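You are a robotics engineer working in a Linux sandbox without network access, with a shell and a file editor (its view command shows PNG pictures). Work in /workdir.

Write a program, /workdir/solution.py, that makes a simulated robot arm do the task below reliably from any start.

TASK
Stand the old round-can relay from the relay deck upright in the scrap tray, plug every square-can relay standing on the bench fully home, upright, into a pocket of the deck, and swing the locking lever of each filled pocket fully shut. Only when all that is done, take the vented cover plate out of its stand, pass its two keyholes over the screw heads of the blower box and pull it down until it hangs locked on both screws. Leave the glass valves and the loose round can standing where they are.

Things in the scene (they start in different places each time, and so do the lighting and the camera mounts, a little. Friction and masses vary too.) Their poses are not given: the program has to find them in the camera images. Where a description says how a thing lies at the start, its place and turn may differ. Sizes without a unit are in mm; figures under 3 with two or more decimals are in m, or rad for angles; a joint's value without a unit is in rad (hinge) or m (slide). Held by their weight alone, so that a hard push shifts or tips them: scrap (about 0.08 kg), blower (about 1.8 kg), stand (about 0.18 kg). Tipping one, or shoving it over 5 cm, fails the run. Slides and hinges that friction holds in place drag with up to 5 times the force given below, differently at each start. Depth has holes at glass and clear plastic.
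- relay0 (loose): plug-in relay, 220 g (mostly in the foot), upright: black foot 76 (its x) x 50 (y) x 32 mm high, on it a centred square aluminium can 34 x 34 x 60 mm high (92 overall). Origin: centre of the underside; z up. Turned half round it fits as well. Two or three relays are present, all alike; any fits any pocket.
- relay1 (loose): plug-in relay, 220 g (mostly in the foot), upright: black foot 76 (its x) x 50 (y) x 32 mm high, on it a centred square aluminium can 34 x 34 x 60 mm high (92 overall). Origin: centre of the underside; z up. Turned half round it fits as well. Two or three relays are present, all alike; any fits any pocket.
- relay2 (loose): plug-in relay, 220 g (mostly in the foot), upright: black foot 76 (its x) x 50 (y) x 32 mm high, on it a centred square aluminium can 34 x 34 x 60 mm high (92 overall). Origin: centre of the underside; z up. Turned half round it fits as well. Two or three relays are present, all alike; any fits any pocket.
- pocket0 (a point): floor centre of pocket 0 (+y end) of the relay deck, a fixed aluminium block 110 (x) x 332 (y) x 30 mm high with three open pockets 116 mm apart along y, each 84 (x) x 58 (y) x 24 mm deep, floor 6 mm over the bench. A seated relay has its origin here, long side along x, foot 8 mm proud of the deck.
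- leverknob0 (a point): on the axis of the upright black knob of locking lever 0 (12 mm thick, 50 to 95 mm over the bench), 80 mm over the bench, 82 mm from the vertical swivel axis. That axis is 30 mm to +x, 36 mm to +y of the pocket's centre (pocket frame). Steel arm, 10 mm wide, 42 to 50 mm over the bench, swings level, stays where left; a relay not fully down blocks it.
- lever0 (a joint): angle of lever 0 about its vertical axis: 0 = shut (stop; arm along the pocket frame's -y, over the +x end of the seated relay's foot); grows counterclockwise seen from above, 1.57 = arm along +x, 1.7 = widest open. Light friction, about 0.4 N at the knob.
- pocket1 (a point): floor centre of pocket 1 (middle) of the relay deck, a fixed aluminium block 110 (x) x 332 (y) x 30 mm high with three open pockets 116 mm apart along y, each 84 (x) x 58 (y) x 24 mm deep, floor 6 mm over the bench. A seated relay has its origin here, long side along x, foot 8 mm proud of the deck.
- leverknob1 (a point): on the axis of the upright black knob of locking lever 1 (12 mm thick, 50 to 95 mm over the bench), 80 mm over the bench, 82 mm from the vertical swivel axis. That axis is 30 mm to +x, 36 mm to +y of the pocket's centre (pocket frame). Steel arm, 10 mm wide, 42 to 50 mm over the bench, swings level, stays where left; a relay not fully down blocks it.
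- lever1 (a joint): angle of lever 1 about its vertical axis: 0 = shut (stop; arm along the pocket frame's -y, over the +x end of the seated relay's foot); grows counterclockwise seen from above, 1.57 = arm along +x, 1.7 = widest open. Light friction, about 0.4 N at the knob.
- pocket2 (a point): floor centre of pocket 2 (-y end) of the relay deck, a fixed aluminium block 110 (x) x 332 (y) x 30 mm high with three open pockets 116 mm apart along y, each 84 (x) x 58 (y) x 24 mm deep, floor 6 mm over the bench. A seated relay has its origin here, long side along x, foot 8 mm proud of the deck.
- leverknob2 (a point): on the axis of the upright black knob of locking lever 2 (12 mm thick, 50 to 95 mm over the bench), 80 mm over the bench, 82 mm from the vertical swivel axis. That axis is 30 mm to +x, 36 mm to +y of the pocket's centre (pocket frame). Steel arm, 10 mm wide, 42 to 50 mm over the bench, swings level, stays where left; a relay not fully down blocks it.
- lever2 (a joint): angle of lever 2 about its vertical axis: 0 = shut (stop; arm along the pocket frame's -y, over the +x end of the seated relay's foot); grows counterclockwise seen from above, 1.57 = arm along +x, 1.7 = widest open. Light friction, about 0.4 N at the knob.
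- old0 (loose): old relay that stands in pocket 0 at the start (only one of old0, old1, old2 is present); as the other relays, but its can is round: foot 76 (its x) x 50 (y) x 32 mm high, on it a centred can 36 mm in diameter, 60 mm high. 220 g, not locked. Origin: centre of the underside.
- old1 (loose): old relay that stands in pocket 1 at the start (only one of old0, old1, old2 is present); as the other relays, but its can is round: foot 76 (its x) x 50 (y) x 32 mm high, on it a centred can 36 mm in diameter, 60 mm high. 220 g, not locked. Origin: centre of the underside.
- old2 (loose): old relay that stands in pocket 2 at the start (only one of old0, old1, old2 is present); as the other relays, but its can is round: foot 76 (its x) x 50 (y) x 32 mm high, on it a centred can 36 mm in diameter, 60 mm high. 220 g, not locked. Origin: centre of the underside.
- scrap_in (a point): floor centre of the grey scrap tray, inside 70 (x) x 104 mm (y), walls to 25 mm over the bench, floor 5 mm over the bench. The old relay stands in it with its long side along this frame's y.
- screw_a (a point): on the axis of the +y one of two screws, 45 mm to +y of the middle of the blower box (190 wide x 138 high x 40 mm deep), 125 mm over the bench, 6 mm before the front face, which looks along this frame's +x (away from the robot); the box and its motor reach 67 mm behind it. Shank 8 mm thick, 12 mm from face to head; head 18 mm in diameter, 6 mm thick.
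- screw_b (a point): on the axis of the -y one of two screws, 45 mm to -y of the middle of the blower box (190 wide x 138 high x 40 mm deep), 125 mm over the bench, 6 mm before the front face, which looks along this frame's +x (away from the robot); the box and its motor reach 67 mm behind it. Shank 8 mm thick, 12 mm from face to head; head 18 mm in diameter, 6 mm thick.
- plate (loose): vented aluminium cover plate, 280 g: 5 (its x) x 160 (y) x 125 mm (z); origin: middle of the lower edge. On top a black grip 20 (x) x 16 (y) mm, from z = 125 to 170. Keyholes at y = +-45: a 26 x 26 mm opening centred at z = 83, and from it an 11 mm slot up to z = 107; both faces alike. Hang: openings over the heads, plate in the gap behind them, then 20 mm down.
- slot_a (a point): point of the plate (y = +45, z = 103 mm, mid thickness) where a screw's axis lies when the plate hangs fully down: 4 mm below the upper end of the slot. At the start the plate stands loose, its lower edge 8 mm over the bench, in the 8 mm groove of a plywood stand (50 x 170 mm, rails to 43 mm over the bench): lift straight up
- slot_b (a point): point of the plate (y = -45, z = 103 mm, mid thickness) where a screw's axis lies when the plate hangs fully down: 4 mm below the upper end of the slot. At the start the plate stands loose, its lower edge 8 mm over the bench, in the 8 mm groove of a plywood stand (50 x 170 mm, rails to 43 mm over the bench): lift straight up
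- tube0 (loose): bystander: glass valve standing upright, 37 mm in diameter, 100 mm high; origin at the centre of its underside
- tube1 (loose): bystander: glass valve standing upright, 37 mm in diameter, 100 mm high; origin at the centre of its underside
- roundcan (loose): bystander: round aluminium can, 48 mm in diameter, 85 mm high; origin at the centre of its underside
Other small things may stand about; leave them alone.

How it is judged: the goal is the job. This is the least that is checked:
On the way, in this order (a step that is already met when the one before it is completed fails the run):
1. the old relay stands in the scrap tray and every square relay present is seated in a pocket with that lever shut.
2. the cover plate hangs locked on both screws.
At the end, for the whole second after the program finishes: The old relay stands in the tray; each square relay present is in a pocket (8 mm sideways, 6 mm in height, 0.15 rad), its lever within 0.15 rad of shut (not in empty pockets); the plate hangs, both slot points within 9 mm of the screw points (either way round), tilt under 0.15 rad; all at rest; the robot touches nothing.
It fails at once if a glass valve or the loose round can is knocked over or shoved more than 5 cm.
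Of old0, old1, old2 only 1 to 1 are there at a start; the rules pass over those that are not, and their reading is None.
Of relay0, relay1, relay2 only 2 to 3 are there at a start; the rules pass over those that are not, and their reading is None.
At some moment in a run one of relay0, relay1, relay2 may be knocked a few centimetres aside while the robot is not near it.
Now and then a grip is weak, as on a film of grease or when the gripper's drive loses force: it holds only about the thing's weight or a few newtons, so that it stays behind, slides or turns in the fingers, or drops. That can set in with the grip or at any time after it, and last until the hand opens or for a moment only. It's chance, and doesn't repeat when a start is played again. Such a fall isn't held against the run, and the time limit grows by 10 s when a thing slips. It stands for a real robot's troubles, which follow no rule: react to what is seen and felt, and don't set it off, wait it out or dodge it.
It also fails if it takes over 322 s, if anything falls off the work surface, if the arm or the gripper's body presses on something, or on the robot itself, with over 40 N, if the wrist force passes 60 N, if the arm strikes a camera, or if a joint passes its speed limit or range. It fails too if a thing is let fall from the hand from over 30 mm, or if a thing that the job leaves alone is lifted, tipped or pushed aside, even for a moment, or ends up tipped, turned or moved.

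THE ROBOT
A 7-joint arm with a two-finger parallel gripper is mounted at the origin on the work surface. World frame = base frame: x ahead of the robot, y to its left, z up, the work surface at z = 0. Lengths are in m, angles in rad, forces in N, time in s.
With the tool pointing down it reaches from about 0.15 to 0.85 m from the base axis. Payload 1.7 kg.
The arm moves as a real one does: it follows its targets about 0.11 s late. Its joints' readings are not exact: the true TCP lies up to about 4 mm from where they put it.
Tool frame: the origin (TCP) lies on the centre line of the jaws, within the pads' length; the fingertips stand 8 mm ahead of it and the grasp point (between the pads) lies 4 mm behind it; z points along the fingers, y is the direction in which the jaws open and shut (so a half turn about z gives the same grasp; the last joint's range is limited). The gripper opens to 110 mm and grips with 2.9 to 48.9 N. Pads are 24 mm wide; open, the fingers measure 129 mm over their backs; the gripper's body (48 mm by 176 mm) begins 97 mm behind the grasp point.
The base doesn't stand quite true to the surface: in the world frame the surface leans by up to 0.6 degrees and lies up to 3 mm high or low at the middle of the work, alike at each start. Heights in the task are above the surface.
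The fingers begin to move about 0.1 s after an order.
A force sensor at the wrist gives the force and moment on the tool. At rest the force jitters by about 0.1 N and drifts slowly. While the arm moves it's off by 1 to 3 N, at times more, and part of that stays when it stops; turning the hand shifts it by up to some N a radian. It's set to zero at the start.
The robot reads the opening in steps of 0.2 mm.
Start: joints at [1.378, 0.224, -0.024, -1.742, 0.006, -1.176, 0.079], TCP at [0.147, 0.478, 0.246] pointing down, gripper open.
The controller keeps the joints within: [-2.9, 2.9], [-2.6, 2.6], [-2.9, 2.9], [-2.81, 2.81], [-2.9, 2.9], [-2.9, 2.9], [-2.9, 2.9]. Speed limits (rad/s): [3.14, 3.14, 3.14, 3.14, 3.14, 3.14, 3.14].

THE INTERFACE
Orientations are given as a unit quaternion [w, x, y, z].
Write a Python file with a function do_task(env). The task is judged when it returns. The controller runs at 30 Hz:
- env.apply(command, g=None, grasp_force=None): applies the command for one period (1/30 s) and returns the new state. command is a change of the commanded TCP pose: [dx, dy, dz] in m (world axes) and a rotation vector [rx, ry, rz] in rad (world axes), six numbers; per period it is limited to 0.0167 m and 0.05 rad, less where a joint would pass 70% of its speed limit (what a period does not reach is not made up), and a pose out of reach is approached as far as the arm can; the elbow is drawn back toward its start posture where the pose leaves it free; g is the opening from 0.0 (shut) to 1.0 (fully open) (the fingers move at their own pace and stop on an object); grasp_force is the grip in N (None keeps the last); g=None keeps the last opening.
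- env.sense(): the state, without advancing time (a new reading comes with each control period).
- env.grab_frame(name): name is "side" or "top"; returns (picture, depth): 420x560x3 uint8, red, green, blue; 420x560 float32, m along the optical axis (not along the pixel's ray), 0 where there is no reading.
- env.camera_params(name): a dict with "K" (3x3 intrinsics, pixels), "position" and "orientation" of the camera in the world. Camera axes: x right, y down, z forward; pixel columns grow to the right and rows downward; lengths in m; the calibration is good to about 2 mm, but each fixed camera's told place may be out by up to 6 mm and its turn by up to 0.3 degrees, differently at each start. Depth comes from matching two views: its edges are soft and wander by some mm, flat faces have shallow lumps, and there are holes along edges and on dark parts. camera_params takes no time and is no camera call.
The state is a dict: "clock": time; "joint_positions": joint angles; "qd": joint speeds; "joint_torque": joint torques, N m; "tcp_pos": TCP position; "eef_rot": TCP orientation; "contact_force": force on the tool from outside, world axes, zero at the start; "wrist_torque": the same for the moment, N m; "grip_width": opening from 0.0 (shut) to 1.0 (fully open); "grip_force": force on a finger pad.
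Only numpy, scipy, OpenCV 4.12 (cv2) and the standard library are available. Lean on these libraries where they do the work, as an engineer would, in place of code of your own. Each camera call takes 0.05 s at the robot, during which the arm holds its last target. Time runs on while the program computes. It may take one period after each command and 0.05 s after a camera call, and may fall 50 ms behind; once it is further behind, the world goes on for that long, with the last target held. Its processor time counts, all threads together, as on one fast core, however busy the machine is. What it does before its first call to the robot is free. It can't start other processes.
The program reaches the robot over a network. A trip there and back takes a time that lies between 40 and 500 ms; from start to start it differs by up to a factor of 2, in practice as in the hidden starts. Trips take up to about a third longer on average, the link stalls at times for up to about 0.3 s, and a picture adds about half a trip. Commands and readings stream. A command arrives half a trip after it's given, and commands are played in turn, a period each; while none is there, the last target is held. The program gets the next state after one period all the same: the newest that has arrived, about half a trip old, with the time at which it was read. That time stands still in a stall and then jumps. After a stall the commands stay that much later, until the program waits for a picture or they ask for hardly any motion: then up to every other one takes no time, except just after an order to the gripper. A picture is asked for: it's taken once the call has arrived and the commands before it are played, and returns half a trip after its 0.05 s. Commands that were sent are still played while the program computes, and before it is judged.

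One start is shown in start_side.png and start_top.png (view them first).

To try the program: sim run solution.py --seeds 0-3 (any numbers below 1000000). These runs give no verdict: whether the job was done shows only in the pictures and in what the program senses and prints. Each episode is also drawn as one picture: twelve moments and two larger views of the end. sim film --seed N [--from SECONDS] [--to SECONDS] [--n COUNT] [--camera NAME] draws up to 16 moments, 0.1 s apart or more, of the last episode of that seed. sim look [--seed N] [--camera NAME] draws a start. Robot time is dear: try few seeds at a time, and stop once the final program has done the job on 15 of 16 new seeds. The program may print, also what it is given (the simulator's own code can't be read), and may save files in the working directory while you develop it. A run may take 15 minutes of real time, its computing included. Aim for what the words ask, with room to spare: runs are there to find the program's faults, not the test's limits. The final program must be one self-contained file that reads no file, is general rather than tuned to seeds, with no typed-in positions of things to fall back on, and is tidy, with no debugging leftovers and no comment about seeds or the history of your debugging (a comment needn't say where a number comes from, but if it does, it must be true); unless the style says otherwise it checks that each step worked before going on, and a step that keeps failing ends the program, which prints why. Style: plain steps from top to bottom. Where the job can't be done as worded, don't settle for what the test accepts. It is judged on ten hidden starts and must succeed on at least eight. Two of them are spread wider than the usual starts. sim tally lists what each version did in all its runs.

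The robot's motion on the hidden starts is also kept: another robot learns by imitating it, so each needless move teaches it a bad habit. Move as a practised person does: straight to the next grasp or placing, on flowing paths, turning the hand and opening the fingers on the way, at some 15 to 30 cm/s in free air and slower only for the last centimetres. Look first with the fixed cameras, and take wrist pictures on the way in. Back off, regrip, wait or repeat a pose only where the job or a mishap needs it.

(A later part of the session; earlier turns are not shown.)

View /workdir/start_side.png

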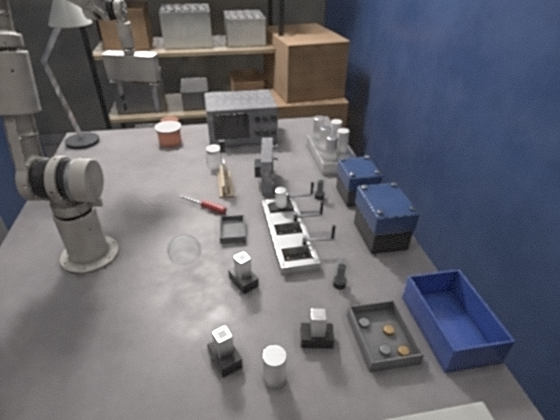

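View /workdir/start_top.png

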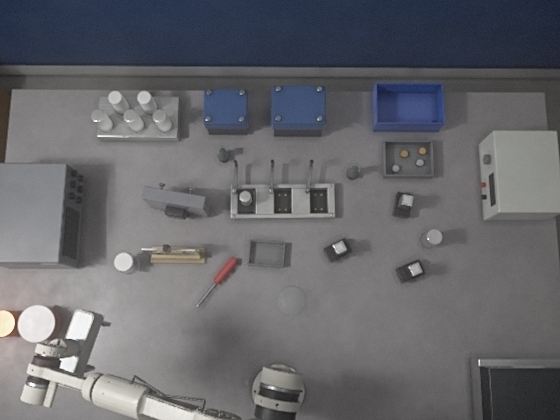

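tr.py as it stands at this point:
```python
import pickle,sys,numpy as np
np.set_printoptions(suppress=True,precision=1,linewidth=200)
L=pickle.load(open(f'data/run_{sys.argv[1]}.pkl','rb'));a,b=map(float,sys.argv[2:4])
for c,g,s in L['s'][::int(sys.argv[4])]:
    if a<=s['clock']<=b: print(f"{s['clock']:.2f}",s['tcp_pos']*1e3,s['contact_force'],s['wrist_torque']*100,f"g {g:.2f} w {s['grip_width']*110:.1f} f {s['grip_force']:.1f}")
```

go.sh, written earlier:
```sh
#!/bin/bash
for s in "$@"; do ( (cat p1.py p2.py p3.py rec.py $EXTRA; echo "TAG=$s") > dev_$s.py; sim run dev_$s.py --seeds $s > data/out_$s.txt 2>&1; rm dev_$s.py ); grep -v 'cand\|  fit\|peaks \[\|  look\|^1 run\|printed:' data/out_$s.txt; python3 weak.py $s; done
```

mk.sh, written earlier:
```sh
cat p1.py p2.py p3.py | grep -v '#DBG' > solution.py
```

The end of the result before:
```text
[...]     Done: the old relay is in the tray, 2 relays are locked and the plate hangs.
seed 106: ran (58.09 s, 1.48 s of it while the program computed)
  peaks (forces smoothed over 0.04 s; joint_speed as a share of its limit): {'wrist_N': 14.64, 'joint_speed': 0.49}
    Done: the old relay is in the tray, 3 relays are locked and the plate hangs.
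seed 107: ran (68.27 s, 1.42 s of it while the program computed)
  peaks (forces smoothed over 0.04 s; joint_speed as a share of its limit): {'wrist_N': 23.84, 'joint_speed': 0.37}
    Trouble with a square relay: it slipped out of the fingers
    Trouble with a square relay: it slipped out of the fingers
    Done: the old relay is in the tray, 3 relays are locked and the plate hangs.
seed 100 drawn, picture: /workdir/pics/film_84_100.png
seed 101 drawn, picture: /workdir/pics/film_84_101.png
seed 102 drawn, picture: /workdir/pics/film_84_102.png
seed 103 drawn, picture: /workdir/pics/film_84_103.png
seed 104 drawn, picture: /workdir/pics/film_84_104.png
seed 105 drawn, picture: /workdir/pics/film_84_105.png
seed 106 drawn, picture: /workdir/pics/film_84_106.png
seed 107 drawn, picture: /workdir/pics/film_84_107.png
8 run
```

```bash
cd /workdir; sim film --seed 103 --from 38 --to 46.9 --n 12 --camera side; ./go.sh 103 104 >/dev/null; cut -c1-170 data/out_103.txt; grep -v cand data/out_104.txt | cut -c1-170
```

View /workdir/pics/film_84_103.png

```text
picture: /workdir/pics/part_1_103.png
seed 103: ran (60.48 s, 1.57 s of it while the program computed)
  peaks (forces smoothed over 0.04 s; joint_speed as a share of its limit): {'wrist_N': 18.16, 'joint_speed': 0.45}
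  printed:
       peaks [0.67, 0.32, 0.32]
       peaks [0.35, 0.12, 0.09]
       cand [ 0.478 -0.486  0.   ] 0.38
       cand [0.576 0.329 0.   ] 0.35
       cand [ 0.601 -0.276  0.   ] 0.78
       cand [ 0.493 -0.223  0.   ] 0.79
       cand [0.391 0.461 0.   ] 0.32
       cand [ 0.392 -0.28   0.   ] 0.76
       cand [0.549 0.651 0.   ] 0.27
       cand [ 0.541 -0.659  0.   ] 0.34
       cand [ 0.812 -0.003  0.   ] 0.32
       cand [0.483 0.659 0.   ] 0.21
       cand [ 0.696 -0.655  0.   ] 0.28
       cand [0.373 0.655 0.   ] 0.26
       cand [0.827 0.209 0.   ] 0.38
       peaks [0.45, 0.2, 0.19]
      look t=5.7 [ 0.58 -0.01  0.12  1.58] seen [-3.8 14.1 -0.2] was [0. 0. 0.] now [-3.8 14.  -0.2] sd [0.6 0.6 0.6] 0.6 lag [ 0.3 -0.1  0.6]
        contact [0.052 0.141 0.775] 11.1333
      look t=13.8 [ 0.5  -0.24  0.12 -0.48] seen [-3.7 14.  -1.4] was [-3.8 14.  -0.2] now [-3.7 14.  -1.1] sd [0.6 0.7 0.7] 0.57 lag [0.3 0.5 0.4]
        follow 0.64 [ 0.159 -0.096  0.   ] 0.005
        contact [ 0.181 -0.003 -1.084] 19.8167
      look t=23.1 [ 0.61 -0.29  0.12  0.14] seen [-2.8 13.2 -0.7] was [-3.7 14.  -1.1] now [-3.1 13.6 -0.9] sd [0.6 0.7 0.7] 0.55 lag [0.4 0.6 0.6]
        follow 0.6 [ 0.244 -0.454  0.   ] -0.005
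        contact [-0.447 -0.075 -0.37 ] 28.6417
      look t=31.4 [ 0.4  -0.29  0.12  0.6 ] seen [-4.6 12.3 -0.8] was [-3.5 13.7 -1.1] now [-4.2 12.9 -1. ] sd [0.6 0.7 0.7] 0.62 lag [0.2 0.4 0. ]
        follow 0.64 [-1.034 -0.268  0.   ] 0.001
        contact [ 0.139 -0.025 -0.917] 36.625
        lever 1.44 [ 1.187 -0.4    0.451] 40.625
        lever 1.4 [ 0.346 -0.035  0.346] 43.425
        lever 1.4 [-0.395 -0.03   0.358] 46.3917
      look t=49.5 [0.4  0.26 0.2  0.22] seen [-7.8 15.3  1.4] was [-4.8 14.2 -0.2] now [-7.3 14.9  0.9] sd [0.6 0.8 0.9] 0.7 lag [ 0.2 -0.7  0.4]
        stands 0.72 [ 3.373  3.351 -2.152]
          gaps [-0.011 -0.039]
        stands 0.76 [-2.968  1.689  2.126]
          gaps [-0.009 -0.028]
        stands 0.78 [ 1.357 -3.965  0.814]
          gaps [-0.011 -0.024]
        stands 0.75 [-0.526  2.147  0.168]
          gaps [-0.01  -0.031]
      look t=54.5 [ 0.65  0.28  0.18 -0.19] seen [-6.6 16.1  0.4] was [-5.6 15.3  1. ] now [-6.3 15.8  0.7] sd [0.6 0.8 1. ] 0.64 lag [0.1 0.2 0.8]
        in 5 55.925
        down [  0.335   0.081 -21.422] 57.5917
      look t=59.1 [ 0.63  0.29  0.22 -0.19] seen [-6.4 14.7  2. ] was [-6.5 15.8  0.7] now [-6.4 15.4  1.1] sd [0.6 0.8 0.9] 0.64 lag [-0.1 -0.   0.5]
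        hung 0.66 [ 0.861  2.    -1.073] [-0.805  0.303  0.   ]
          gaps [-0.018 -0.001]
    Done: the old relay is in the tray, 3 relays are locked and the plate hangs.
seed 103 drawn, picture: /workdir/pics/film_85_103.png
1 run
seed 104: ran (51.04 s, 1.82 s of it while the program computed)
  peaks (forces smoothed over 0.04 s; joint_speed as a share of its limit): {'wrist_N': 21.25, 'joint_speed': 0.49}
  printed:
       peaks [0.69, 0.37, 0.36]
       peaks [0.31, 0.13, 0.13]
       peaks [0.5, 0.25, 0.24]
      look t=5.4 [0.59 0.02 0.12 1.64] seen [-6.3  5.6 -5.7] was [0. 0. 0.] now [-6.3  5.5 -5.5] sd [0.6 0.6 0.6] 0.66 lag [ 0.3 -0.1  0.5]
        contact [ 0.075 -0.004  0.032] 11.1333
      look t=13.5 [ 0.4  -0.12  0.12 -0.03] seen [-6.5  3.8 -2.6] was [-6.2  5.5 -5.3] now [-6.4  4.5 -3.6] sd [0.6 0.7 0.8] 0.55 lag [0.3 0.5 0.3]
        follow 0.59 [-0.546  3.62   0.   ] 0.042
          gaps [-0.244 -0.064]
          gaps [-0.244 -0.064]
          gaps [-0.304 -0.091]
        KNOCKED []
    Trouble with a square relay: it is no longer where it stood
        MISHAP 13.525 [ 0.39  -0.115  0.119 -0.034 -0.001  0.   ]
      look t=14.9 [ 0.4  -0.12  0.15 -0.03] seen [-6.3  3.9 -2.4] was [-6.4  4.5 -3.6] now [-6.4  4.2 -3.1] sd [0.6 0.7 0.8] 0.56 lag [ 0.5 -0.1  0.5]
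        again 0.74 [-0.194 -0.048  0.   ]
          gaps [-0.268 -0.021]
      look t=15.8 [ 0.4  -0.12  0.12 -0.02] seen [-6.5  3.3 -2.8] was [-6.4  4.2 -3.1] now [-6.4  4.  -3. ] sd [0.6 0.8 0.8] 0.55 lag [0.1 0.1 0.1]
        follow 0.6 [-0.14   1.025  0.   ] 0.018
        contact [ 0.183 -0.011 -1.073] 21.05
      look t=24.0 [ 0.52 -0.33  0.12 -0.35] seen [-5.1  3.5 -1.9] was [-6.4  3.9 -3. ] now [-5.4  3.7 -2.3] sd [0.6 0.7 0.8] 0.51 lag [0.3 0.5 0. ]
        follow 0.6 [0.622 1.686 0.   ] 0.011
        contact [ 0.318 -0.07  -1.333] 29.35
        lever 1.52 [0.139 0.095 0.522] 34.7167
        lever 1.48 [-0.101 -0.226  0.508] 37.6833
      look t=40.5 [ 0.45  0.28  0.21 -0.08] seen [-8.3  7.6 -6.2] was [-7.5  5.4 -5.8] now [-8.1  6.7 -6. ] sd [0.6 0.8 0.9] 0.69 lag [ 0.1 -0.5  0.5]
        stands 0.7 [-0.043  1.738 -1.31 ]
          gaps [-0.019 -0.022]
        stands 0.78 [ 4.077 -3.928  1.04 ]
          gaps [-0.003 -0.018]
        stands 0.81 [0.212 0.446 1.006]
          gaps [-0.012 -0.018]
      look t=45.0 [0.57 0.44 0.19 0.5 ] seen [-8.8  9.4 -8.4] was [-8.6  7.9 -7.7] now [-8.7  8.8 -8.1] sd [0.6 0.7 0.7] 0.65 lag [0.2 0.1 0.9]
        in 5 46.5417
        down [  0.337   0.077 -21.133] 48.175
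      look t=49.6 [0.55 0.43 0.23 0.5 ] seen [-8.8  9.1 -7.9] was [-8.7  8.7 -7.9] now [-8.7  8.9 -7.9] sd [0.6 0.7 0.7] 0.67 lag [ 0.  -0.2  0.5]
        hung 0.58 [-0.573  2.     1.822] [-0.399 -0.451  0.   ]
          gaps [0.007 0.002]
    Done: the old relay is in the tray, 2 relays are locked and the plate hangs.
seed 104 drawn, picture: /workdir/pics/film_86_104.png
1 run
```

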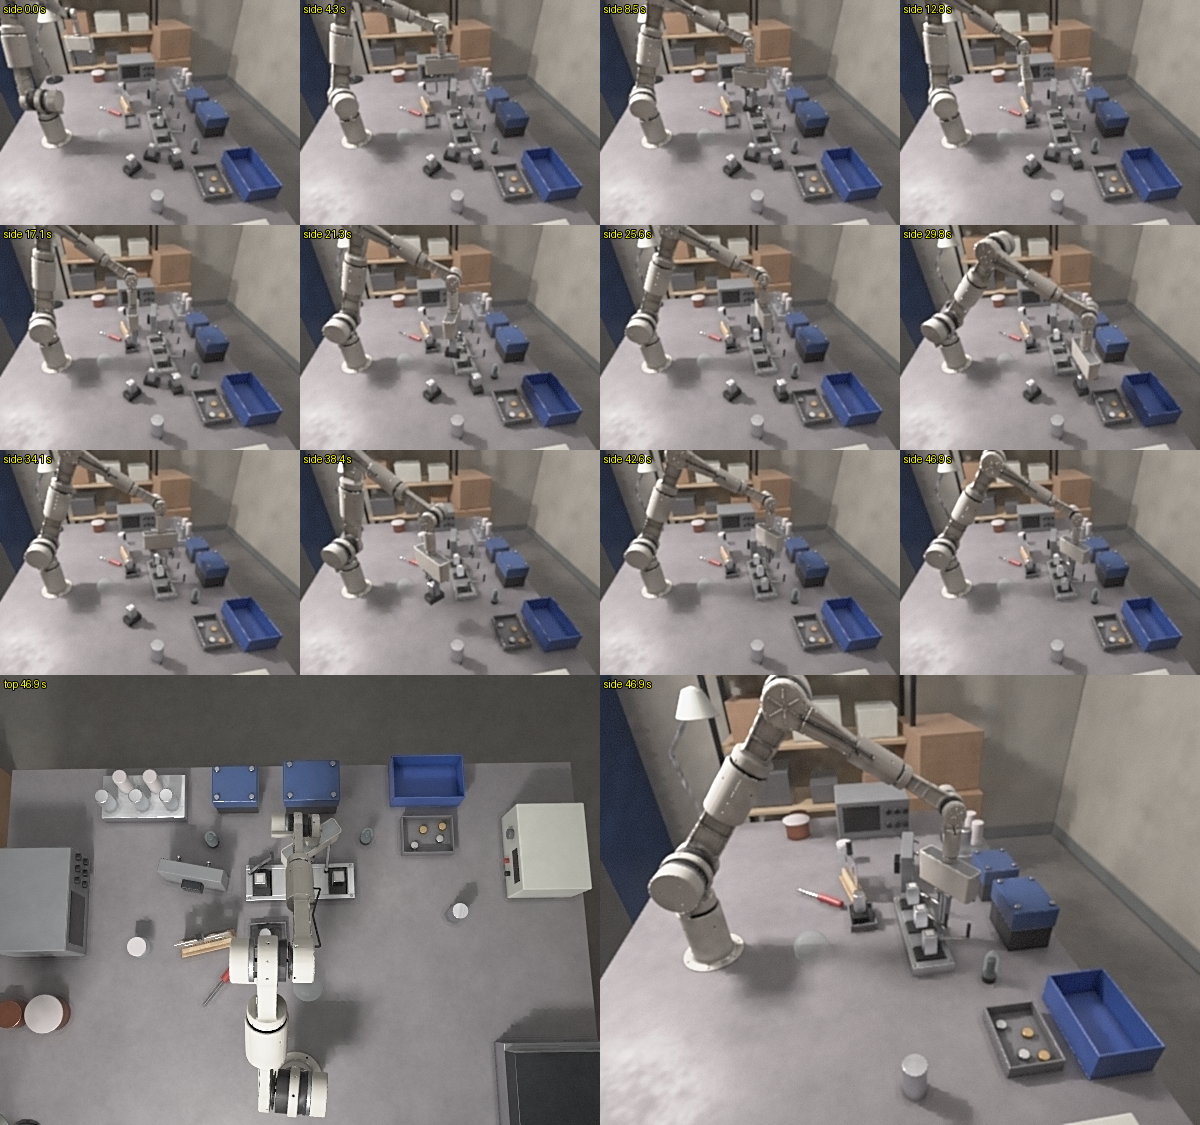

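View /workdir/pics/part_1_103.png

```bash
cd /workdir; python3 tr.py 103 38.2 43.6 2
```

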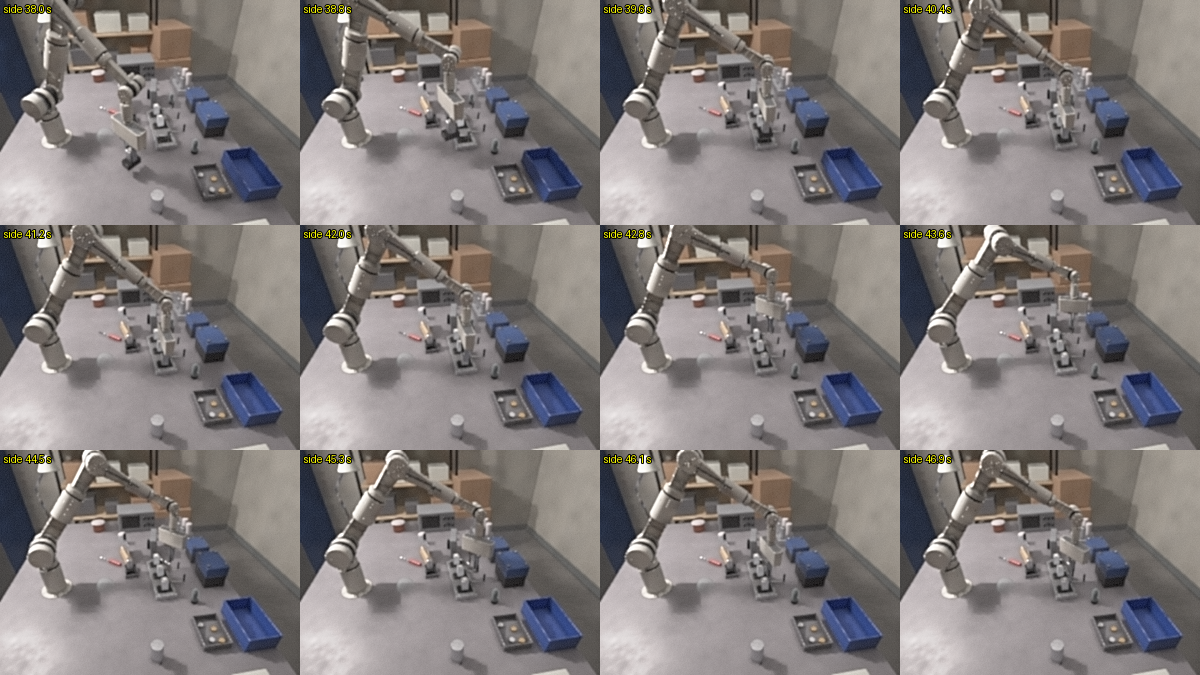

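```text
38.23 [649.2  25.3 135.8] [-2.3  1.5 -0.1] [-2.   0.9  1.1] g 0.04 w 4.0 f 0.0
38.29 [655.6  42.1 135.9] [ 0.2  0.  -1.8] [-1.8  1.2 -1.2] g 0.04 w 4.0 f 0.0
38.36 [662.   58.9 136. ] [-0.9  0.4 -1.4] [-0.1  1.7  1.3] g 0.04 w 4.0 f 0.0
38.42 [668.4  75.7 136.2] [ 0.7 -0.4 -0.1] [-1.8  0.6  0.4] g 0.04 w 4.0 f 0.0
38.49 [674.8  92.5 136.3] [ 1.  -0.3 -0.1] [-1.6  0.   0.5] g 0.04 w 4.0 f 0.0
38.56 [681.3 109.3 136.3] [ 1.  -0.7  0.2] [0.  0.4 0.6] g 0.04 w 4.0 f 0.0
38.62 [687.5 125.4 135.4] [ 0.3  0.2 -0.1] [ 2.9 -1.6  1.1] g 0.04 w 4.0 f 0.0
38.69 [692.9 139.2 131.8] [ 0.7  1.7 -0.2] [ 7.  -6.5  0.5] g 0.04 w 4.0 f 0.0
38.76 [696.1 148.9 124. ] [0.8 1.3 1. ] [ 7.6 -1.   2. ] g 0.04 w 4.0 f 0.0
38.83 [698.3 155.  111.9] [-0.1  2.6  1.2] [ 6.6 -0.7  1.3] g 0.04 w 4.0 f 0.0
38.89 [699.  156.6  97.8] [-0.   1.2  0.4] [ 7.6 -1.3  1.1] g 0.04 w 4.0 f 0.0
38.96 [698.7 153.7  85.2] [-0.5 -0.  -0.9] [2.6 0.8 1.6] g 0.04 w 4.0 f 0.0
39.02 [698.5 148.4  76.7] [ 0.   1.6 -1.7] [2.9 1.3 0.2] g 0.04 w 4.0 f 0.0
39.09 [698.9 141.5  72.8] [0.4 1.  0.5] [ 0.9 -0.1  0.9] g 0.04 w 4.0 f 0.0
39.16 [699.4 134.   71.8] [-0.   2.   0.3] [30.1  2.5  0.1] g 0.04 w 4.0 f 0.7
39.23 [699.4 127.2  71.4] [1.2 1.9 0.3] [29.4 -7.8  0.6] g 0.04 w 4.0 f 0.7
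39.27 [698.9 122.6  71.4] [1.1 2.3 0.6] [ 25.9 -13.8   0.7] g 0.04 w 4.0 f 0.8
39.36 [696.9 112.2  71.5] [2.2 2.2 0.2] [ 18.1 -34.2   1.8] g 0.04 w 4.0 f 1.0
39.42 [694.6 105.1  71.5] [1.  0.7 0.9] [ 11.6 -25.3   1.1] g 0.04 w 4.0 f 0.9
39.49 [692.9 100.7  71.4] [2.1 0.5 0.2] [ 12.2 -42.    3.1] g 0.04 w 4.0 f 1.0
39.56 [690.3  95.1  71.4] [1.5 0.4 0.2] [  9.9 -43.2   2. ] g 0.04 w 4.0 f 1.0
39.62 [686.1  87.9  71.4] [1.1 0.8 0.7] [  9.1 -33.7   1.9] g 0.04 w 4.0 f 0.9
39.69 [681.2  81.1  71.4] [ 2.1 -0.2  0.8] [  8.3 -31.7   1.9] g 0.04 w 4.0 f 0.9
39.76 [675.8  75.1  71.4] [1.4 0.1 0.6] [  4.8 -33.3   1. ] g 0.04 w 4.0 f 0.9
39.83 [669.9  69.7  71.5] [1.7 0.4 0.9] [ -0.1 -34.4   1.3] g 0.04 w 4.0 f 0.9
39.89 [663.5  64.9  71.5] [ 2.7 -0.   0.1] [ -3.9 -33.    2.3] g 0.04 w 4.0 f 0.8
39.96 [656.8  60.9  71.4] [ 1.8 -0.3  0.8] [ -3.2 -31.5   1.3] g 0.04 w 4.0 f 0.8
40.02 [650.6  57.9  71.5] [1.2 1.2 0.9] [  0.6 -28.6   1.2] g 0.04 w 4.0 f 0.8
40.09 [645.4  55.8  71.5] [0.6 0.3 0.5] [  0.4 -25.8   0.9] g 0.04 w 4.0 f 0.8
40.16 [641.4  54.6  71.6] [ 1.1 -1.   1.2] [ -1.4 -26.2   0.5] g 0.04 w 4.0 f 0.7
40.23 [638.4  53.8  71.6] [ 1.2 -0.7  0.5] [-11.3 -26.5   1.9] g 0.04 w 4.0 f 0.7
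40.29 [636.1  53.3  71.6] [ 1.  -0.9 -0.1] [-14.6 -28.5   1.8] g 0.04 w 4.0 f 0.7
40.36 [634.1  53.   71.5] [ 1.2 -1.1  0.3] [-16.3 -28.6   0.2] g 0.04 w 4.0 f 0.7
40.42 [632.4  52.9  71.4] [ 1.6 -1.4  0.1] [-18.6 -28.7   1.5] g 0.04 w 4.0 f 0.7
40.49 [631.2  52.9  71.3] [ 1.5 -0.7  0.2] [-19.9 -27.5   0.7] g 0.04 w 4.0 f 0.7
40.56 [631.2  52.9  71.4] [ 4.2 -1.5 -1.6] [-26.8 -80.8   2.6] g 0.04 w 4.0 f 2.0
40.62 [631.1  52.9  71.4] [ 6.4 -1.8 -2.4] [ -31.3 -120.4    3.7] g 0.04 w 4.0 f 3.0
40.69 [631.1  52.9  71.5] [ 7.5 -1.8 -3.3] [ -32.6 -148.     4. ] g 0.04 w 4.0 f 3.7
40.76 [631.1  52.8  71.5] [ 8.6 -1.8 -4.3] [ -32.7 -173.1    4.6] g 0.04 w 4.0 f 4.3
40.83 [631.2  52.8  71.6] [ 5.9 -0.9 -4.2] [ -14.9 -112.7    4. ] g 0.04 w 4.0 f 2.9
40.89 [631.2  52.9  71.6] [ 3.5 -0.4 -3.7] [ -9.2 -73.3   1.5] g 0.04 w 4.0 f 1.8
40.96 [631.2  53.   71.7] [-0.4  0.1 -0.3] [ 2.5  1.8 -0.2] g 0.04 w 4.0 f 0.1
41.02 [633.   52.8  71.8] [-0.4 -0.3  0. ] [-0.1  3.2  0.2] g 0.04 w 4.0 f 0.0
41.09 [637.   52.1  72. ] [-0.5 -0.2 -1.2] [ 0.1  4.1 -0.5] g 0.04 w 4.0 f 0.0
41.16 [642.2  51.   72. ] [-0.1 -0.6 -1.4] [-1.2  2.8  1. ] g 0.04 w 4.0 f 0.0
41.23 [648.2  49.8  71.9] [ 0.3 -0.4 -1.3] [-0.2  0.9  0.3] g 0.04 w 4.0 f 0.0
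41.29 [654.3  48.4  71.8] [ 1.4  1.1 -0.8] [-0.5  0.1 -1.1] g 0.04 w 4.0 f 0.0
41.36 [660.4  47.   71.6] [ 0.2  0.9 -0.4] [-1.3  1.7 -1.5] g 0.04 w 4.0 f 0.0
41.42 [666.5  45.5  71.5] [ 0.3  0.8 -0.8] [-0.9  0.4  1.6] g 0.04 w 4.0 f 0.0
41.49 [672.5  44.2  71.4] [-0.9 -0.7 -0.9] [-2.2  0.2 -0.4] g 0.04 w 4.0 f 0.0
41.56 [678.6  42.8  71.3] [ 0.2  0.2 -1.5] [-0.8  0.9  0.2] g 0.04 w 4.0 f 0.0
41.62 [684.6  41.4  71.2] [ 0.5  0.3 -0.4] [-0.4  0.9  1.8] g 0.04 w 4.0 f 0.0
41.69 [690.1  39.5  71.1] [ 1.2  0.4 -0.2] [ 2.1 -2.5  2.7] g 0.04 w 4.0 f 0.0
41.76 [694.6  36.4  70.9] [ 1.   0.7 -0.2] [ 1.4 -0.9  0.8] g 0.04 w 4.0 f 0.0
41.83 [697.7  31.8  70.8] [ 1.   1.3 -0.2] [ 4.4 -0.9  2.8] g 0.04 w 4.0 f 0.0
41.89 [699.7  25.6  70.7] [0.1 0.  0.5] [ 2.8 -2.3  0.8] g 0.04 w 4.0 f 0.0
41.96 [700.1  17.6  70.7] [-0.3  1.5  0.1] [-0.3 -1.4  0.5] g 0.04 w 4.0 f 0.0
42.02 [699.2   9.3  70.7] [ 0.4  1.3 -0.2] [  5.9 -18.4   1.6] g 0.04 w 4.0 f 0.4
42.09 [698.2   1.4  70.6] [ 0.3  1.9 -0.7] [10.4  1.2  0.6] g 0.04 w 4.0 f 0.2
42.16 [696.4  -6.1  70.2] [1.1 0.6 0.4] [ 6.5 -8.5 -0.4] g 0.04 w 4.0 f 0.3
42.22 [694.1 -12.6  70.1] [ 1.8 -1.1  0.1] [  2.2 -15.9   0.9] g 0.04 w 4.0 f 0.4
42.29 [690.2 -20.8  70. ] [ 1.8 -0.5  0.2] [ -1.6 -21.5   0.7] g 0.04 w 4.0 f 0.4
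42.36 [685.9 -27.6  69.9] [ 1.2 -0.5  0.5] [ -3.1 -18.8   1.6] g 0.04 w 4.0 f 0.4
42.42 [681.3 -33.6  69.8] [ 1.1 -0.2  0.3] [ -2.2 -17.9   1.6] g 0.04 w 4.0 f 0.4
42.49 [676.2 -39.4  69.8] [ 0.1  1.1 -0.5] [  0.4 -14.6  -0.4] g 0.04 w 4.0 f 0.3
42.56 [670.2 -45.   69.8] [ 1.4 -0.  -0.4] [ 5.2 -9.   0.8] g 0.04 w 4.0 f 0.3
42.62 [663.7 -49.9  69.8] [ 0.9  0.2 -0.2] [ 4.5 -7.3 -0.2] g 0.04 w 4.0 f 0.3
42.69 [657.1 -53.9  69.9] [ 0.4 -0.1  0.6] [ 7.2 -6.8  0.2] g 0.04 w 4.0 f 0.3
42.76 [650.9 -57.   69.9] [-0.2  0.3 -0.1] [ 9.  -3.6 -0.2] g 0.04 w 4.0 f 0.3
42.83 [645.6 -59.1  69.9] [ 1.   0.4 -0.8] [ 9.5 -3.3 -1.1] g 0.04 w 4.0 f 0.2
42.89 [641.5 -60.4  69.9] [ 0.2  0.4 -0.6] [ 7.9 -4.7 -0.2] g 0.04 w 4.0 f 0.2
42.96 [638.7 -61.2  69.9] [-0.2  0.6 -0.6] [ 4.8 -6.4 -0. ] g 0.04 w 4.0 f 0.2
43.02 [636.6 -61.7  70. ] [ 0.1 -0.1 -0.5] [ 1.2 -8.4  0.3] g 0.04 w 4.0 f 0.2
43.09 [634.8 -62.   70. ] [ 0.4  0.2 -0.5] [-0.8 -8.2 -0. ] g 0.04 w 4.0 f 0.2
43.16 [633.3 -62.3  70. ] [ 0.7 -0.  -0.9] [-3.3 -8.7  0.5] g 0.04 w 4.0 f 0.2
43.23 [632.3 -62.5  70.1] [ 0.4 -0.1 -0.6] [-1.5 -7.5  0.5] g 0.04 w 4.0 f 0.2
43.29 [631.7 -62.5  70.2] [ 1.9 -0.5 -1.3] [ -9.1 -36.1   1.1] g 0.04 w 4.0 f 0.9
43.36 [631.7 -62.5  70.3] [ 3.3 -0.8 -2.9] [-17.5 -64.3   2.9] g 0.04 w 4.0 f 1.6
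43.42 [631.7 -62.5  70.3] [ 5.3 -1.4 -4.1] [ -25.  -104.4    3.7] g 0.04 w 4.0 f 2.5
43.49 [631.6 -62.5  70.5] [ 6.9 -1.7 -4.5] [ -30.1 -135.9    6. ] g 0.04 w 4.0 f 3.4
43.56 [631.6 -62.6  70.5] [ 8.2 -1.  -6.1] [ -22.1 -164.8    5.7] g 0.04 w 4.0 f 4.1
```

```bash
cd /workdir && cat p3.py
```

```bash
cd /workdir && cat p2.py; cat go.sh mk.sh
```

```bash
cd /workdir && cat p1.py
```

```text


# ---------------------------------------------------------------- the job

TRIES = 5
# A hold is the height of the TCP over the held thing's underside.
RELAY_HOLD, RELAY_OPENING, LYING_OPENING, RELAY_GRIP = 50 * MM, 60 * MM, 47 * MM, 16
PLATE_HOLD, PLATE_OPENING, PLATE_GRIP = 139 * MM, 44 * MM, 20
# Heights of the TCP at which the empty hand clears the relays, and at which it clears the plate.
OVER_RELAYS, OVER_PLATE = 0.135, 0.215
# Heights of the underside of a carried relay, of the carried plate and of the hung plate.
RELAY_CARRY, PLATE_CARRY, HUNG_HEIGHT = 0.118, 0.173, 0.022


class Scene:
    """Everything the job needs, as found in the first pictures."""

    def __init__(self, views):
        top, side = self.first_views = views
        height = heights(top)
        deck = find_deck(top, height)
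        things = [deck, find_blower(top, height), find_stand(top), *find_relays(top, height, deck)]
        align_cameras(views, things)
        self.deck, self.blower, self.stand, *relays = (
            refine(views, search(views, thing, (10, 10, 0), 0.06, 0.03, 2 * MM), ON_BENCH) for thing in things)
        self.relays = [relay for relay in relays if score(views, relay) > 0.52]
        if len(self.relays) not in (2, 3):
            raise Failure(f"found {len(self.relays)} square relays on the bench")
        tray = find_tray(top, height, side)
        self.scrap = Thing(OLD_CAN, tray.at(z=5), tray.rot * about_z(np.pi / 2))
        pockets = [Thing(SEATED_RELAY, self.deck.at(0, y, 6), self.deck.rot) for y in POCKET_Y]
        self.old_relay = find_old_relay(views, height, pockets)
        self.plate = find_plate(views, self.stand)
        middle = np.mean([relay.pos for relay in self.relays], 0)
        nearest = sorted(pockets, key=lambda pocket: apart(pocket.pos, middle))[:len(self.relays)]
        self.pockets = [pocket for pocket in pockets if pocket in nearest]
        self.lever_angles = [lever_angle(views, pocket) for pocket in self.pockets]
        tall = top.camera.cloud(top.depth)[(height > 60) & (height < 120) & (top.depth > 0)]
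        self.bystanders = tall[np.all([apart(tall, relay.pos) > 0.04 for relay in (self.old_relay, *self.relays)], 0)]

    def other_relays(self, relay):
        return [other for other in (self.old_relay, *self.relays) if other is not relay]

    def crowds_fingers(self, grasp):
        fingers = [hand_at(grasp).at(y=side * (RELAY_OPENING / MM / 2 + 5)) for side in (-1, 1)]
        return any(np.sum(apart(self.bystanders, finger) < 0.015) > 8 for finger in fingers)

    def passes_tall_things(self, start, end, radius):
        """Whether the straight way comes within a radius of the plate or the blower."""
        way = np.linspace(start[:3], end[:3], 40)
        return any(np.all(np.abs(thing.local(way)[:, :2]) < np.add(half, radius), 1).any()
                   for thing, half in ((self.plate, (0.005, 0.08)), (self.blower, (0.035, 0.095))))


def at_height(hand_pose, height):
    return raised(hand_pose, height - hand_pose[2])


def arch(start, end, height):
    """Legs that rise over the start, if it is lower, and cross to over the end with the hand upright midway."""
    up, over = at_height(start, max(height, start[2])), at_height(end, height)
    return [(up, FAST), ((up + over) / 2 * [1, 1, 1, 1, 0, 0], FAST), (over, FAST)]


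def approach(robot, scene, hover):
    """Bring the empty hand to a pose just over a thing."""
    start = robot.pose
    height = OVER_PLATE if scene.passes_tall_things(start, hover, 0.05) else OVER_RELAYS
    robot.move(*arch(start, hover, max(height, hover[2])), (hover, FAST))


def step_back(robot):
    """Clear the cameras' view of where the hand is, and look."""
    start = robot.pose
    away = np.arctan2(start[1], start[0])
    away -= 0.9 * np.sign(away + 0.15)
    clear = pose([0.33 * np.cos(away), 0.33 * np.sin(away), OVER_PLATE + 0.03], np.clip(start[3], away - 2, away + 2))
    robot.move(*arch(start, clear, clear[2]))
    return robot.look()


def strain(hand_pose):
    """How far a pose lies beyond what is safe for the wrist, which flips if the hand lines up with the forearm."""
    bearing = np.arctan2(hand_pose[1], hand_pose[0])
    hand = hand_at(hand_pose)
    away, sideways, _ = (about_z(-bearing) * hand.rot).apply(Z)
    return max(abs(hand_pose[3] - bearing) - 2.2, hand.tilt - 0.95, -away - 0.15 - 0.35 * abs(sideways), 0)


def plan_grip(robot, scene, relay, place):
    """Hand poses that take a relay by two faces of its can and put it at a place, with the least turning.

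    The jaws close along a slight lean, which squares the relay up. One on its side is gripped at a slant,
    which shares the quarter turn between the two poses.
    """
    options = []
    for quarter, half, share in product(range(4), range(2), np.linspace(0, 1, 11) if relay.tilt > 0.6 else [0]):
        faces = about_z(quarter * np.pi / 2)
        across, jaw_slope, upward = (relay.rot * faces).as_matrix()[2]
        slant = share * np.arctan2(across, upward)
        hold, grip = RELAY_HOLD / MM + 20 * min(abs(slant), 0.8), faces * Rotation.from_rotvec(slant * Y)
        grasp = pose(relay.at(z=hold), *(relay.rot * grip).as_euler("ZYX"))
        goal = pose(place.at(z=hold), *(place.rot * about_z(half * np.pi) * grip).as_euler("ZYX"))
        cost = abs(grasp[3] - robot.pose[3]) + abs(goal[3] - grasp[3]) + 0.3 * abs(goal[3])
        cost += sum(300 * strain(end) + 3 * hand_at(end).tilt ** 2 for end in (grasp, goal))
        cost += abs(jaw_slope) * (8 if relay.tilt > 0.6 else -5)
        cost += 8 * scene.passes_tall_things(goal, hand_at(goal).at(z=170), 0.04) + 4 * scene.crowds_fingers(grasp)
        options.append((cost, grasp, goal))
    return min(options, key=lambda option: option[0])[1:]


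def swung_round(relay):
    """A relay that lies with its can toward the robot, turned on the spot to lie crosswise."""
    axis, middle = relay.rot.apply(Z), relay.at(z=40)
    heading = wrap(np.arctan2(axis[1], axis[0]) - np.arctan2(middle[1], middle[0]))
    turn = about_z(np.sign(heading) * 1.4 - heading)
    return Thing(relay.shape, middle + turn.apply(relay.pos - middle), turn * relay.rot)


def drawn_back(hand_pose, distance):
    return pose(hand_at(hand_pose).at(z=distance / MM), *hand_pose[3:])


def take_relay(robot, scene, relay, place):
    """Grip a relay by its can. Returns the hand pose that stands it at the place."""
    robot.opening = RELAY_OPENING if relay.tilt < 0.6 else LYING_OPENING
    grasp, goal = plan_grip(robot, scene, relay, place)
    approach(robot, scene, drawn_back(grasp, 0.067))
    views = robot.look()
    if relay.shape is RELAY and relay.pos[2] < 4 * MM and relay.tilt < 0.1:
        seen = find_moved_relay(views, relay, scene.other_relays(relay))
        if seen is None:
            raise Mishap("it is no longer where it stood")
        if apart(seen.pos, relay.pos) > 0.01:
            print(f"A square relay has moved by {apart(seen.pos, relay.pos) / MM:.0f} mm")
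        relay.pos, relay.rot = seen.pos, seen.rot
        grasp, goal = plan_grip(robot, scene, relay, place)
    reach_for(robot, grasp, 0.06)
    robot.close(35 * MM, RELAY_GRIP)
    return goal


def reach_for(robot, grasp, depth):
    """Slide the open fingers over a thing, slowly if it is not upright."""
    speed = BRISK if hand_at(grasp).tilt < 0.02 else SLOW
    if robot.feel((drawn_back(grasp, depth), BRISK), (grasp, speed), last=depth, against=Z, limit=7) is not None:
        raise Mishap("the fingers met something on the way down")


def set_down_relay(robot, scene, place, goal):
    """Carry the held relay over, lower it until it meets the floor, and let go."""
    start = robot.pose
    carry = max(goal[2] + (0.2 if scene.passes_tall_things(start, goal, 0.05) else RELAY_CARRY), start[2] + 0.07)
    # An open lever's arm can overhang the pocket's +y corner, so the foot passes it from the -y side.
    aside = goal - pose(scene.deck.rot.apply(5 * MM * Y), 0)
    legs = [(raised(start, 0.035), BRISK), *arch(start, aside, carry), (raised(aside, 0.07), FAST)]
    if max(hand_at(start).tilt, hand_at(goal).tilt) > 0.1:
        robot.move(*legs)
        robot.look()
        legs = legs[-1:]
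    legs += [(raised(aside, 0.044), BRISK), (raised(goal, 0.032), BRISK)]
    for attempt in range(3):
        contact = robot.feel(*legs, (raised(goal, 0.003), SLOW), (raised(goal, -0.005), CREEP),
                             last=0.07, against=Z, limit=4.5)
        print('    contact', None if contact is None else (contact - goal)[:3] / MM, robot.state['clock'])#DBG
        short = np.inf if contact is None else contact[2] - goal[2]
        nudge = rim_nudge(robot, place) if 15 * MM < short < np.inf and attempt < 2 else None
        if nudge is None:
            break
        print("The relay's foot caught a rim")
        goal = goal + pose(nudge, 0)
        robot.move((raised(contact, 0.006), SLOW), (at_height(goal, contact[2] + 0.006), SLOW))
        legs = []
    robot.open(RELAY_OPENING)
    if short > 3.5 * MM:
        raise Mishap("it was not felt to reach the floor")


def rim_nudge(robot, place):
    """The shift that frees a foot caught on a rim, or None if the wrist moment shows that it stands flat."""
    wrench = robot.contact_wrench()
    borne_at = (SENSOR_HEIGHT * tip_force(wrench) - (SENSOR_HEIGHT + RELAY_HOLD) * wrench[:3]) / wrench[2]
    toward_edge = place.rot.inv().apply(borne_at)[:2] / [38 * MM, 25 * MM]
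    print('    catch', toward_edge, wrench)#DBG
    axis = np.argmax(np.abs(toward_edge))
    if abs(toward_edge[axis]) < 0.4:
        return None
    away = -np.sign(toward_edge[axis]) * place.rot.apply(np.eye(3)[axis])
    # Across the jaws the catch also swings the foot toward the rim, so the shift is longer that way.
    return away * MM * (5 + 4 * abs(away @ hand_at(robot.pose).rot.apply(X)))


def touch(robot, expected):
    """Lower the fingertips onto a surface. Returns the hand's pose at the contact, or None."""
    return robot.feel((raised(expected, 0.045), BRISK), (raised(expected, 0.02), SLOW),
                      (raised(expected, -0.005), CREEP), last=0.05, against=Z, limit=3.5)


def lid_is_low(robot, relay, place):
    """Press on a relay's lid with the shut fingers. Returns whether the relay stands on the floor of the place."""
    touching = pose([*relay.pos[:2], place.at(z=92)[2] + FINGERTIP], robot.pose[3])
    robot.opening = 4 * MM
    contact = touch(robot, touching)
    print('    lid', None if contact is None else (contact - touching)[2] / MM)#DBG
    robot.move((at_height(touching, OVER_RELAYS), BRISK))
    return contact is not None and contact[2] < touching[2] + 3 * MM


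def find_relay_again(robot, scene, relay, place):
    """After a mishap, update the relay's pose. Returns True if it has ended up in its place."""
    robot.open(RELAY_OPENING)
    lost_at = robot.pose
    robot.move((at_height(lost_at, max(lost_at[2], OVER_RELAYS + 0.01)), BRISK))
    views = robot.look()
    if apart(lost_at, place.pos) < 0.08:
        placed = can_at(views, place)
        if placed and lid_is_low(robot, placed, place):
            return True
    seen = refine(views, search(views, relay, (6, 6, 0), 0.16), ON_BENCH)
    print('    again', round(score(views, seen), 2), (seen.pos - relay.pos) / MM)#DBG
    if relay.tilt > 0.1 or score(views, seen) < 0.42 or not is_solid(views, seen.at(z=90)):
        seen = find_fallen_relay(step_back(robot), scene.first_views, relay, scene.other_relays(relay), lost_at)
    relay.pos, relay.rot = seen.pos, seen.rot
    return False


def move_relay(robot, scene, relay, place, name):
    for _ in range(TRIES):
        try:
            within_reach = relay.tilt < 0.8 or max(map(strain, plan_grip(robot, scene, relay, place))) < 0.03
            next_place = place if within_reach else swung_round(relay)
            goal = take_relay(robot, scene, relay, next_place)
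            set_down_relay(robot, scene, next_place, goal)
            if within_reach:
                break
        except Mishap as mishap:
            print(f"Trouble with {name}: {mishap}")
            print('    MISHAP', robot.state['clock'], robot.pose)#DBG
        if find_relay_again(robot, scene, relay, place):
            break
    else:
        raise Failure(f"{name} could not be put in its place")
    relay.pos, relay.rot = place.pos, place.rot


def push_pose(pocket, angle):
    """The nearly shut fingers, edge on, touching the back of a lever's knob."""
    facing = pocket.yaw + 0.35 + 0.55 * angle
    return pose(lever_at(pocket, angle).at(0, -82, 72) + about_z(facing).apply(18 * MM * X), facing)


def shut_levers(robot, levers):
    """Sweep the knob of each (pocket, angle) to its stop. Returns the pockets where the stop was not felt.

    Taken from +y to -y, each sweep ends beside the next knob, so the hand can stay low.
    """
    robot.next_opening, doubtful = 4 * MM, []
    for number, (pocket, angle) in enumerate(levers):
        behind = push_pose(pocket, angle + 0.25)
        way_in = [] if number else arch(robot.pose, behind, max(robot.pose[2], OVER_RELAYS))
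        sweep = [(push_pose(pocket, between), BRISK) for between in np.linspace(angle, 0.16, 10)]
        contact = robot.feel(*way_in, (behind, FAST), *sweep, (push_pose(pocket, 0.02), SLOW),
                             (push_pose(pocket, -0.09), CREEP), last=0.05, against=pocket.rot.apply(X), limit=3.5)
        print('    lever', round(angle, 2), None if contact is None else (contact - push_pose(pocket, 0))[:3] / MM, robot.state['clock'])#DBG
        if contact is None or apart(contact, push_pose(pocket, 0)) > 7 * MM:
            print("Trouble with a lever: its stop was not felt where it should be")
            doubtful.append(pocket)
    return doubtful


def deck_is_stocked(views, scene):
    return all(can_at(views, place) for place in (scene.scrap, *scene.pockets))


def lock_relays(robot, scene):
    """Shut the levers, and check the whole deck from over the plate, where the hand goes next."""
    levers = list(zip(scene.pockets, scene.lever_angles))
    for _ in range(TRIES):
        doubtful = shut_levers(robot, levers)
        robot.next_opening = PLATE_OPENING
        off_knob = push_pose(levers[-1][0], 0.08)
        robot.move((off_knob, BRISK), (at_height(off_knob, OVER_RELAYS), FAST), *way_to_plate(off_knob, scene.plate))
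        views = robot.look()
        if not deck_is_stocked(views, scene):
            views = step_back(robot)
            if not deck_is_stocked(views, scene):
                raise Failure("a relay is not where it was put")
        levers = [(pocket, angle) for pocket in doubtful if (angle := lever_angle(views, pocket)) > 0.06]
        if not levers:
            return
    raise Failure("a lever does not shut")


def way_to_plate(start, plate):
    """Legs that climb on the way and end just over the plate's grip."""
    hover = pose(plate.at(z=192), plate.yaw)
    crest = hover + (start - hover) * min(0.13 / max(apart(start, hover), MM), 1)
    return [(at_height(crest, OVER_PLATE - 0.01), FAST), (hover, FAST)]


def take_plate(robot, plate):
    legs = way_to_plate(robot.pose, plate)
    if apart(robot.pose, legs[-1][0]) > 0.01:
        robot.move(*legs)
    reach_for(robot, pose(plate.at(z=PLATE_HOLD / MM), *plate.rot.as_euler("ZYX")), 0.05)
    robot.close(16 * MM, PLATE_GRIP)


def pass_over_screws(robot, blower):
    """Carry the plate over the blower and pass its keyholes over the heads. Returns the hand's pose."""
    def holding(gap, height):
        return pose(blower.at(20 + gap, sideways, height) + hold * Z, blower.yaw)

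    start, outward, hold, sideways = robot.pose, blower.rot.apply(X), PLATE_HOLD, 0
    robot.move((drawn_back(start, 0.04), BRISK), *arch(start, holding(36, 0), PLATE_CARRY + hold),
               (holding(29, 42), 0.2))
    robot.look()
    for _ in range(TRIES):
        contact = robot.feel((holding(25, 42), SLOW), (holding(5, 42), GENTLE), last=0.022, against=outward, limit=1.2)
        gap = 5 if contact is None else (contact[:3] - blower.at(20)) @ outward / MM + 3
        print('    in', gap, robot.state['clock'])#DBG
        if gap < 15:
            return holding(gap, 42)
        # Touching the bench shows how far the plate has slid in the fingers; if it has not, it is off sideways.
        print("Trouble with the plate: it met the screw heads")
        robot.move((holding(29, 42), SLOW))
        contact = robot.feel((holding(29, 4), GENTLE), (holding(29, -8), CREEP), last=0.06, against=Z, limit=3.5)
        if contact is None:
            raise Failure("the bench was not felt under the plate")
        print('    slid', (contact[2] - hold) / MM)#DBG
        if abs(contact[2] - hold) < 2.5 * MM:
            sideways = {0: 4, 4: -4, -4: 0}[sideways]
        hold = contact[2]
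        robot.move((holding(29, 42), BRISK))
    raise Failure("the keyholes do not pass over the screw heads")


def pull_plate_down(robot, blower, entered):
    """Lower the plate 20 mm. Returns whether the ends of its slots were felt on the screws."""
    outward, along = blower.rot.apply([X, Y])
    for _ in range(3):
        contact = robot.feel((raised(entered, -0.002), SLOW), (raised(entered, -0.018), GENTLE),
                             (raised(entered, -0.027), CREEP), last=0.024, against=Z, limit=4)
        print('    down', None if contact is None else (contact - entered)[:3] / MM, robot.state['clock'])#DBG
        if contact is None or contact[2] < entered[2] - 16 * MM:
            return contact is not None
        # Stopped at once, the plate is still on the heads. Stopped later, it is on the corners of its slots,
        # which push it the way it has to go.
        on_heads = contact[2] > entered[2] - 6.5 * MM
        way = -outward if on_heads else np.sign(tip_force(robot.contact_wrench()) @ along) * along
        entered = entered + pose(2 * MM * way, 0)
    return False


def make_sure_of_plate(robot, blower, plate):
    """Touch the top edge of a plate that is on the screws, and pull it down if it is high."""
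    touching = pose([*plate.pos[:2], HUNG_HEIGHT + 125 * MM + FINGERTIP], blower.yaw)
    contact = touch(robot, touching)
    if contact is None:
        raise Failure("the plate is not felt on the screws")
    print('    edge', (contact - touching)[2] / MM)#DBG
    if contact[2] < touching[2] + 3 * MM:
        return True
    robot.move((raised(contact, PLATE_HOLD - 125 * MM - FINGERTIP), SLOW))
    robot.close(16 * MM, PLATE_GRIP)
    return pull_plate_down(robot, blower, pose(blower.at(26, 0, 42) + PLATE_HOLD * Z, blower.yaw))


def find_hung_plate(views, blower):
    """The plate if it shows on the screws, else None."""
    hung = Thing(HUNG_PLATE, blower.at(26) + HUNG_HEIGHT * Z, blower.rot)
    seen = refine(views, search(views, hung, (4, 2, 10), step=2 * MM), [0, 2])
    print('    hung', round(score(views, seen), 2), hung.local(seen.pos) / MM, (refine(views, blower, ON_BENCH).pos - blower.pos) / MM)#DBG
    there = apart(seen.pos, hung.pos) < 8 * MM and score(views, seen) > 0.35 and is_solid(views, seen.at(z=160))
    return seen if there else None


def hang_plate(robot, scene):
    plate, blower, hung = scene.plate, scene.blower, None
    for _ in range(TRIES):
        try:
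            if hung:
                locked = make_sure_of_plate(robot, blower, hung)
            else:
                take_plate(robot, plate)
                locked = pull_plate_down(robot, blower, pass_over_screws(robot, blower))
        except Mishap as mishap:
            print(f"Trouble with the plate: {mishap}")
            locked = False
        robot.open(PLATE_OPENING)
        robot.move((at_height(robot.pose, max(robot.pose[2], OVER_PLATE + 0.01)), 0.2))
        views = robot.look()
        hung = find_hung_plate(views, blower)
        if not hung:
            plate = find_plate(views, scene.stand, span(0.08, 0.04))
            print('    plate again', round(score(views, plate), 2), plate.tilt, scene.stand.local(plate.pos))#DBG
            if is_solid(views, plate.at(z=150)):
                continue
            hung = find_hung_plate(step_back(robot), blower)
        if not hung:
            raise Failure("the plate is neither on the screws nor in its stand")
        if locked:
            return
    raise Failure("the plate could not be hung")


def survey(env):
    for _ in range(3):
        robot = Robot(env)
        try:
            return robot, Scene(robot.views)
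        except Failure as failure:
            print(f"Trouble with the first look: {failure}")
    raise Failure("the scene could not be made out")


def do_task(env):
    try:
        robot, scene = survey(env)

        move_relay(robot, scene, scene.old_relay, scene.scrap, "the old relay")

        waiting = list(scene.relays)
        for pocket in scene.pockets:
            relay = min(waiting, key=lambda relay: apart(relay.pos, robot.pose))
            waiting.remove(relay)
            move_relay(robot, scene, relay, pocket, "a square relay")

        lock_relays(robot, scene)
        hang_plate(robot, scene)
        print(f"Done: the old relay is in the tray, {len(scene.relays)} relays are locked and the plate hangs.")
    except Failure as failure:
        print(f"Stopped: {failure}")
```

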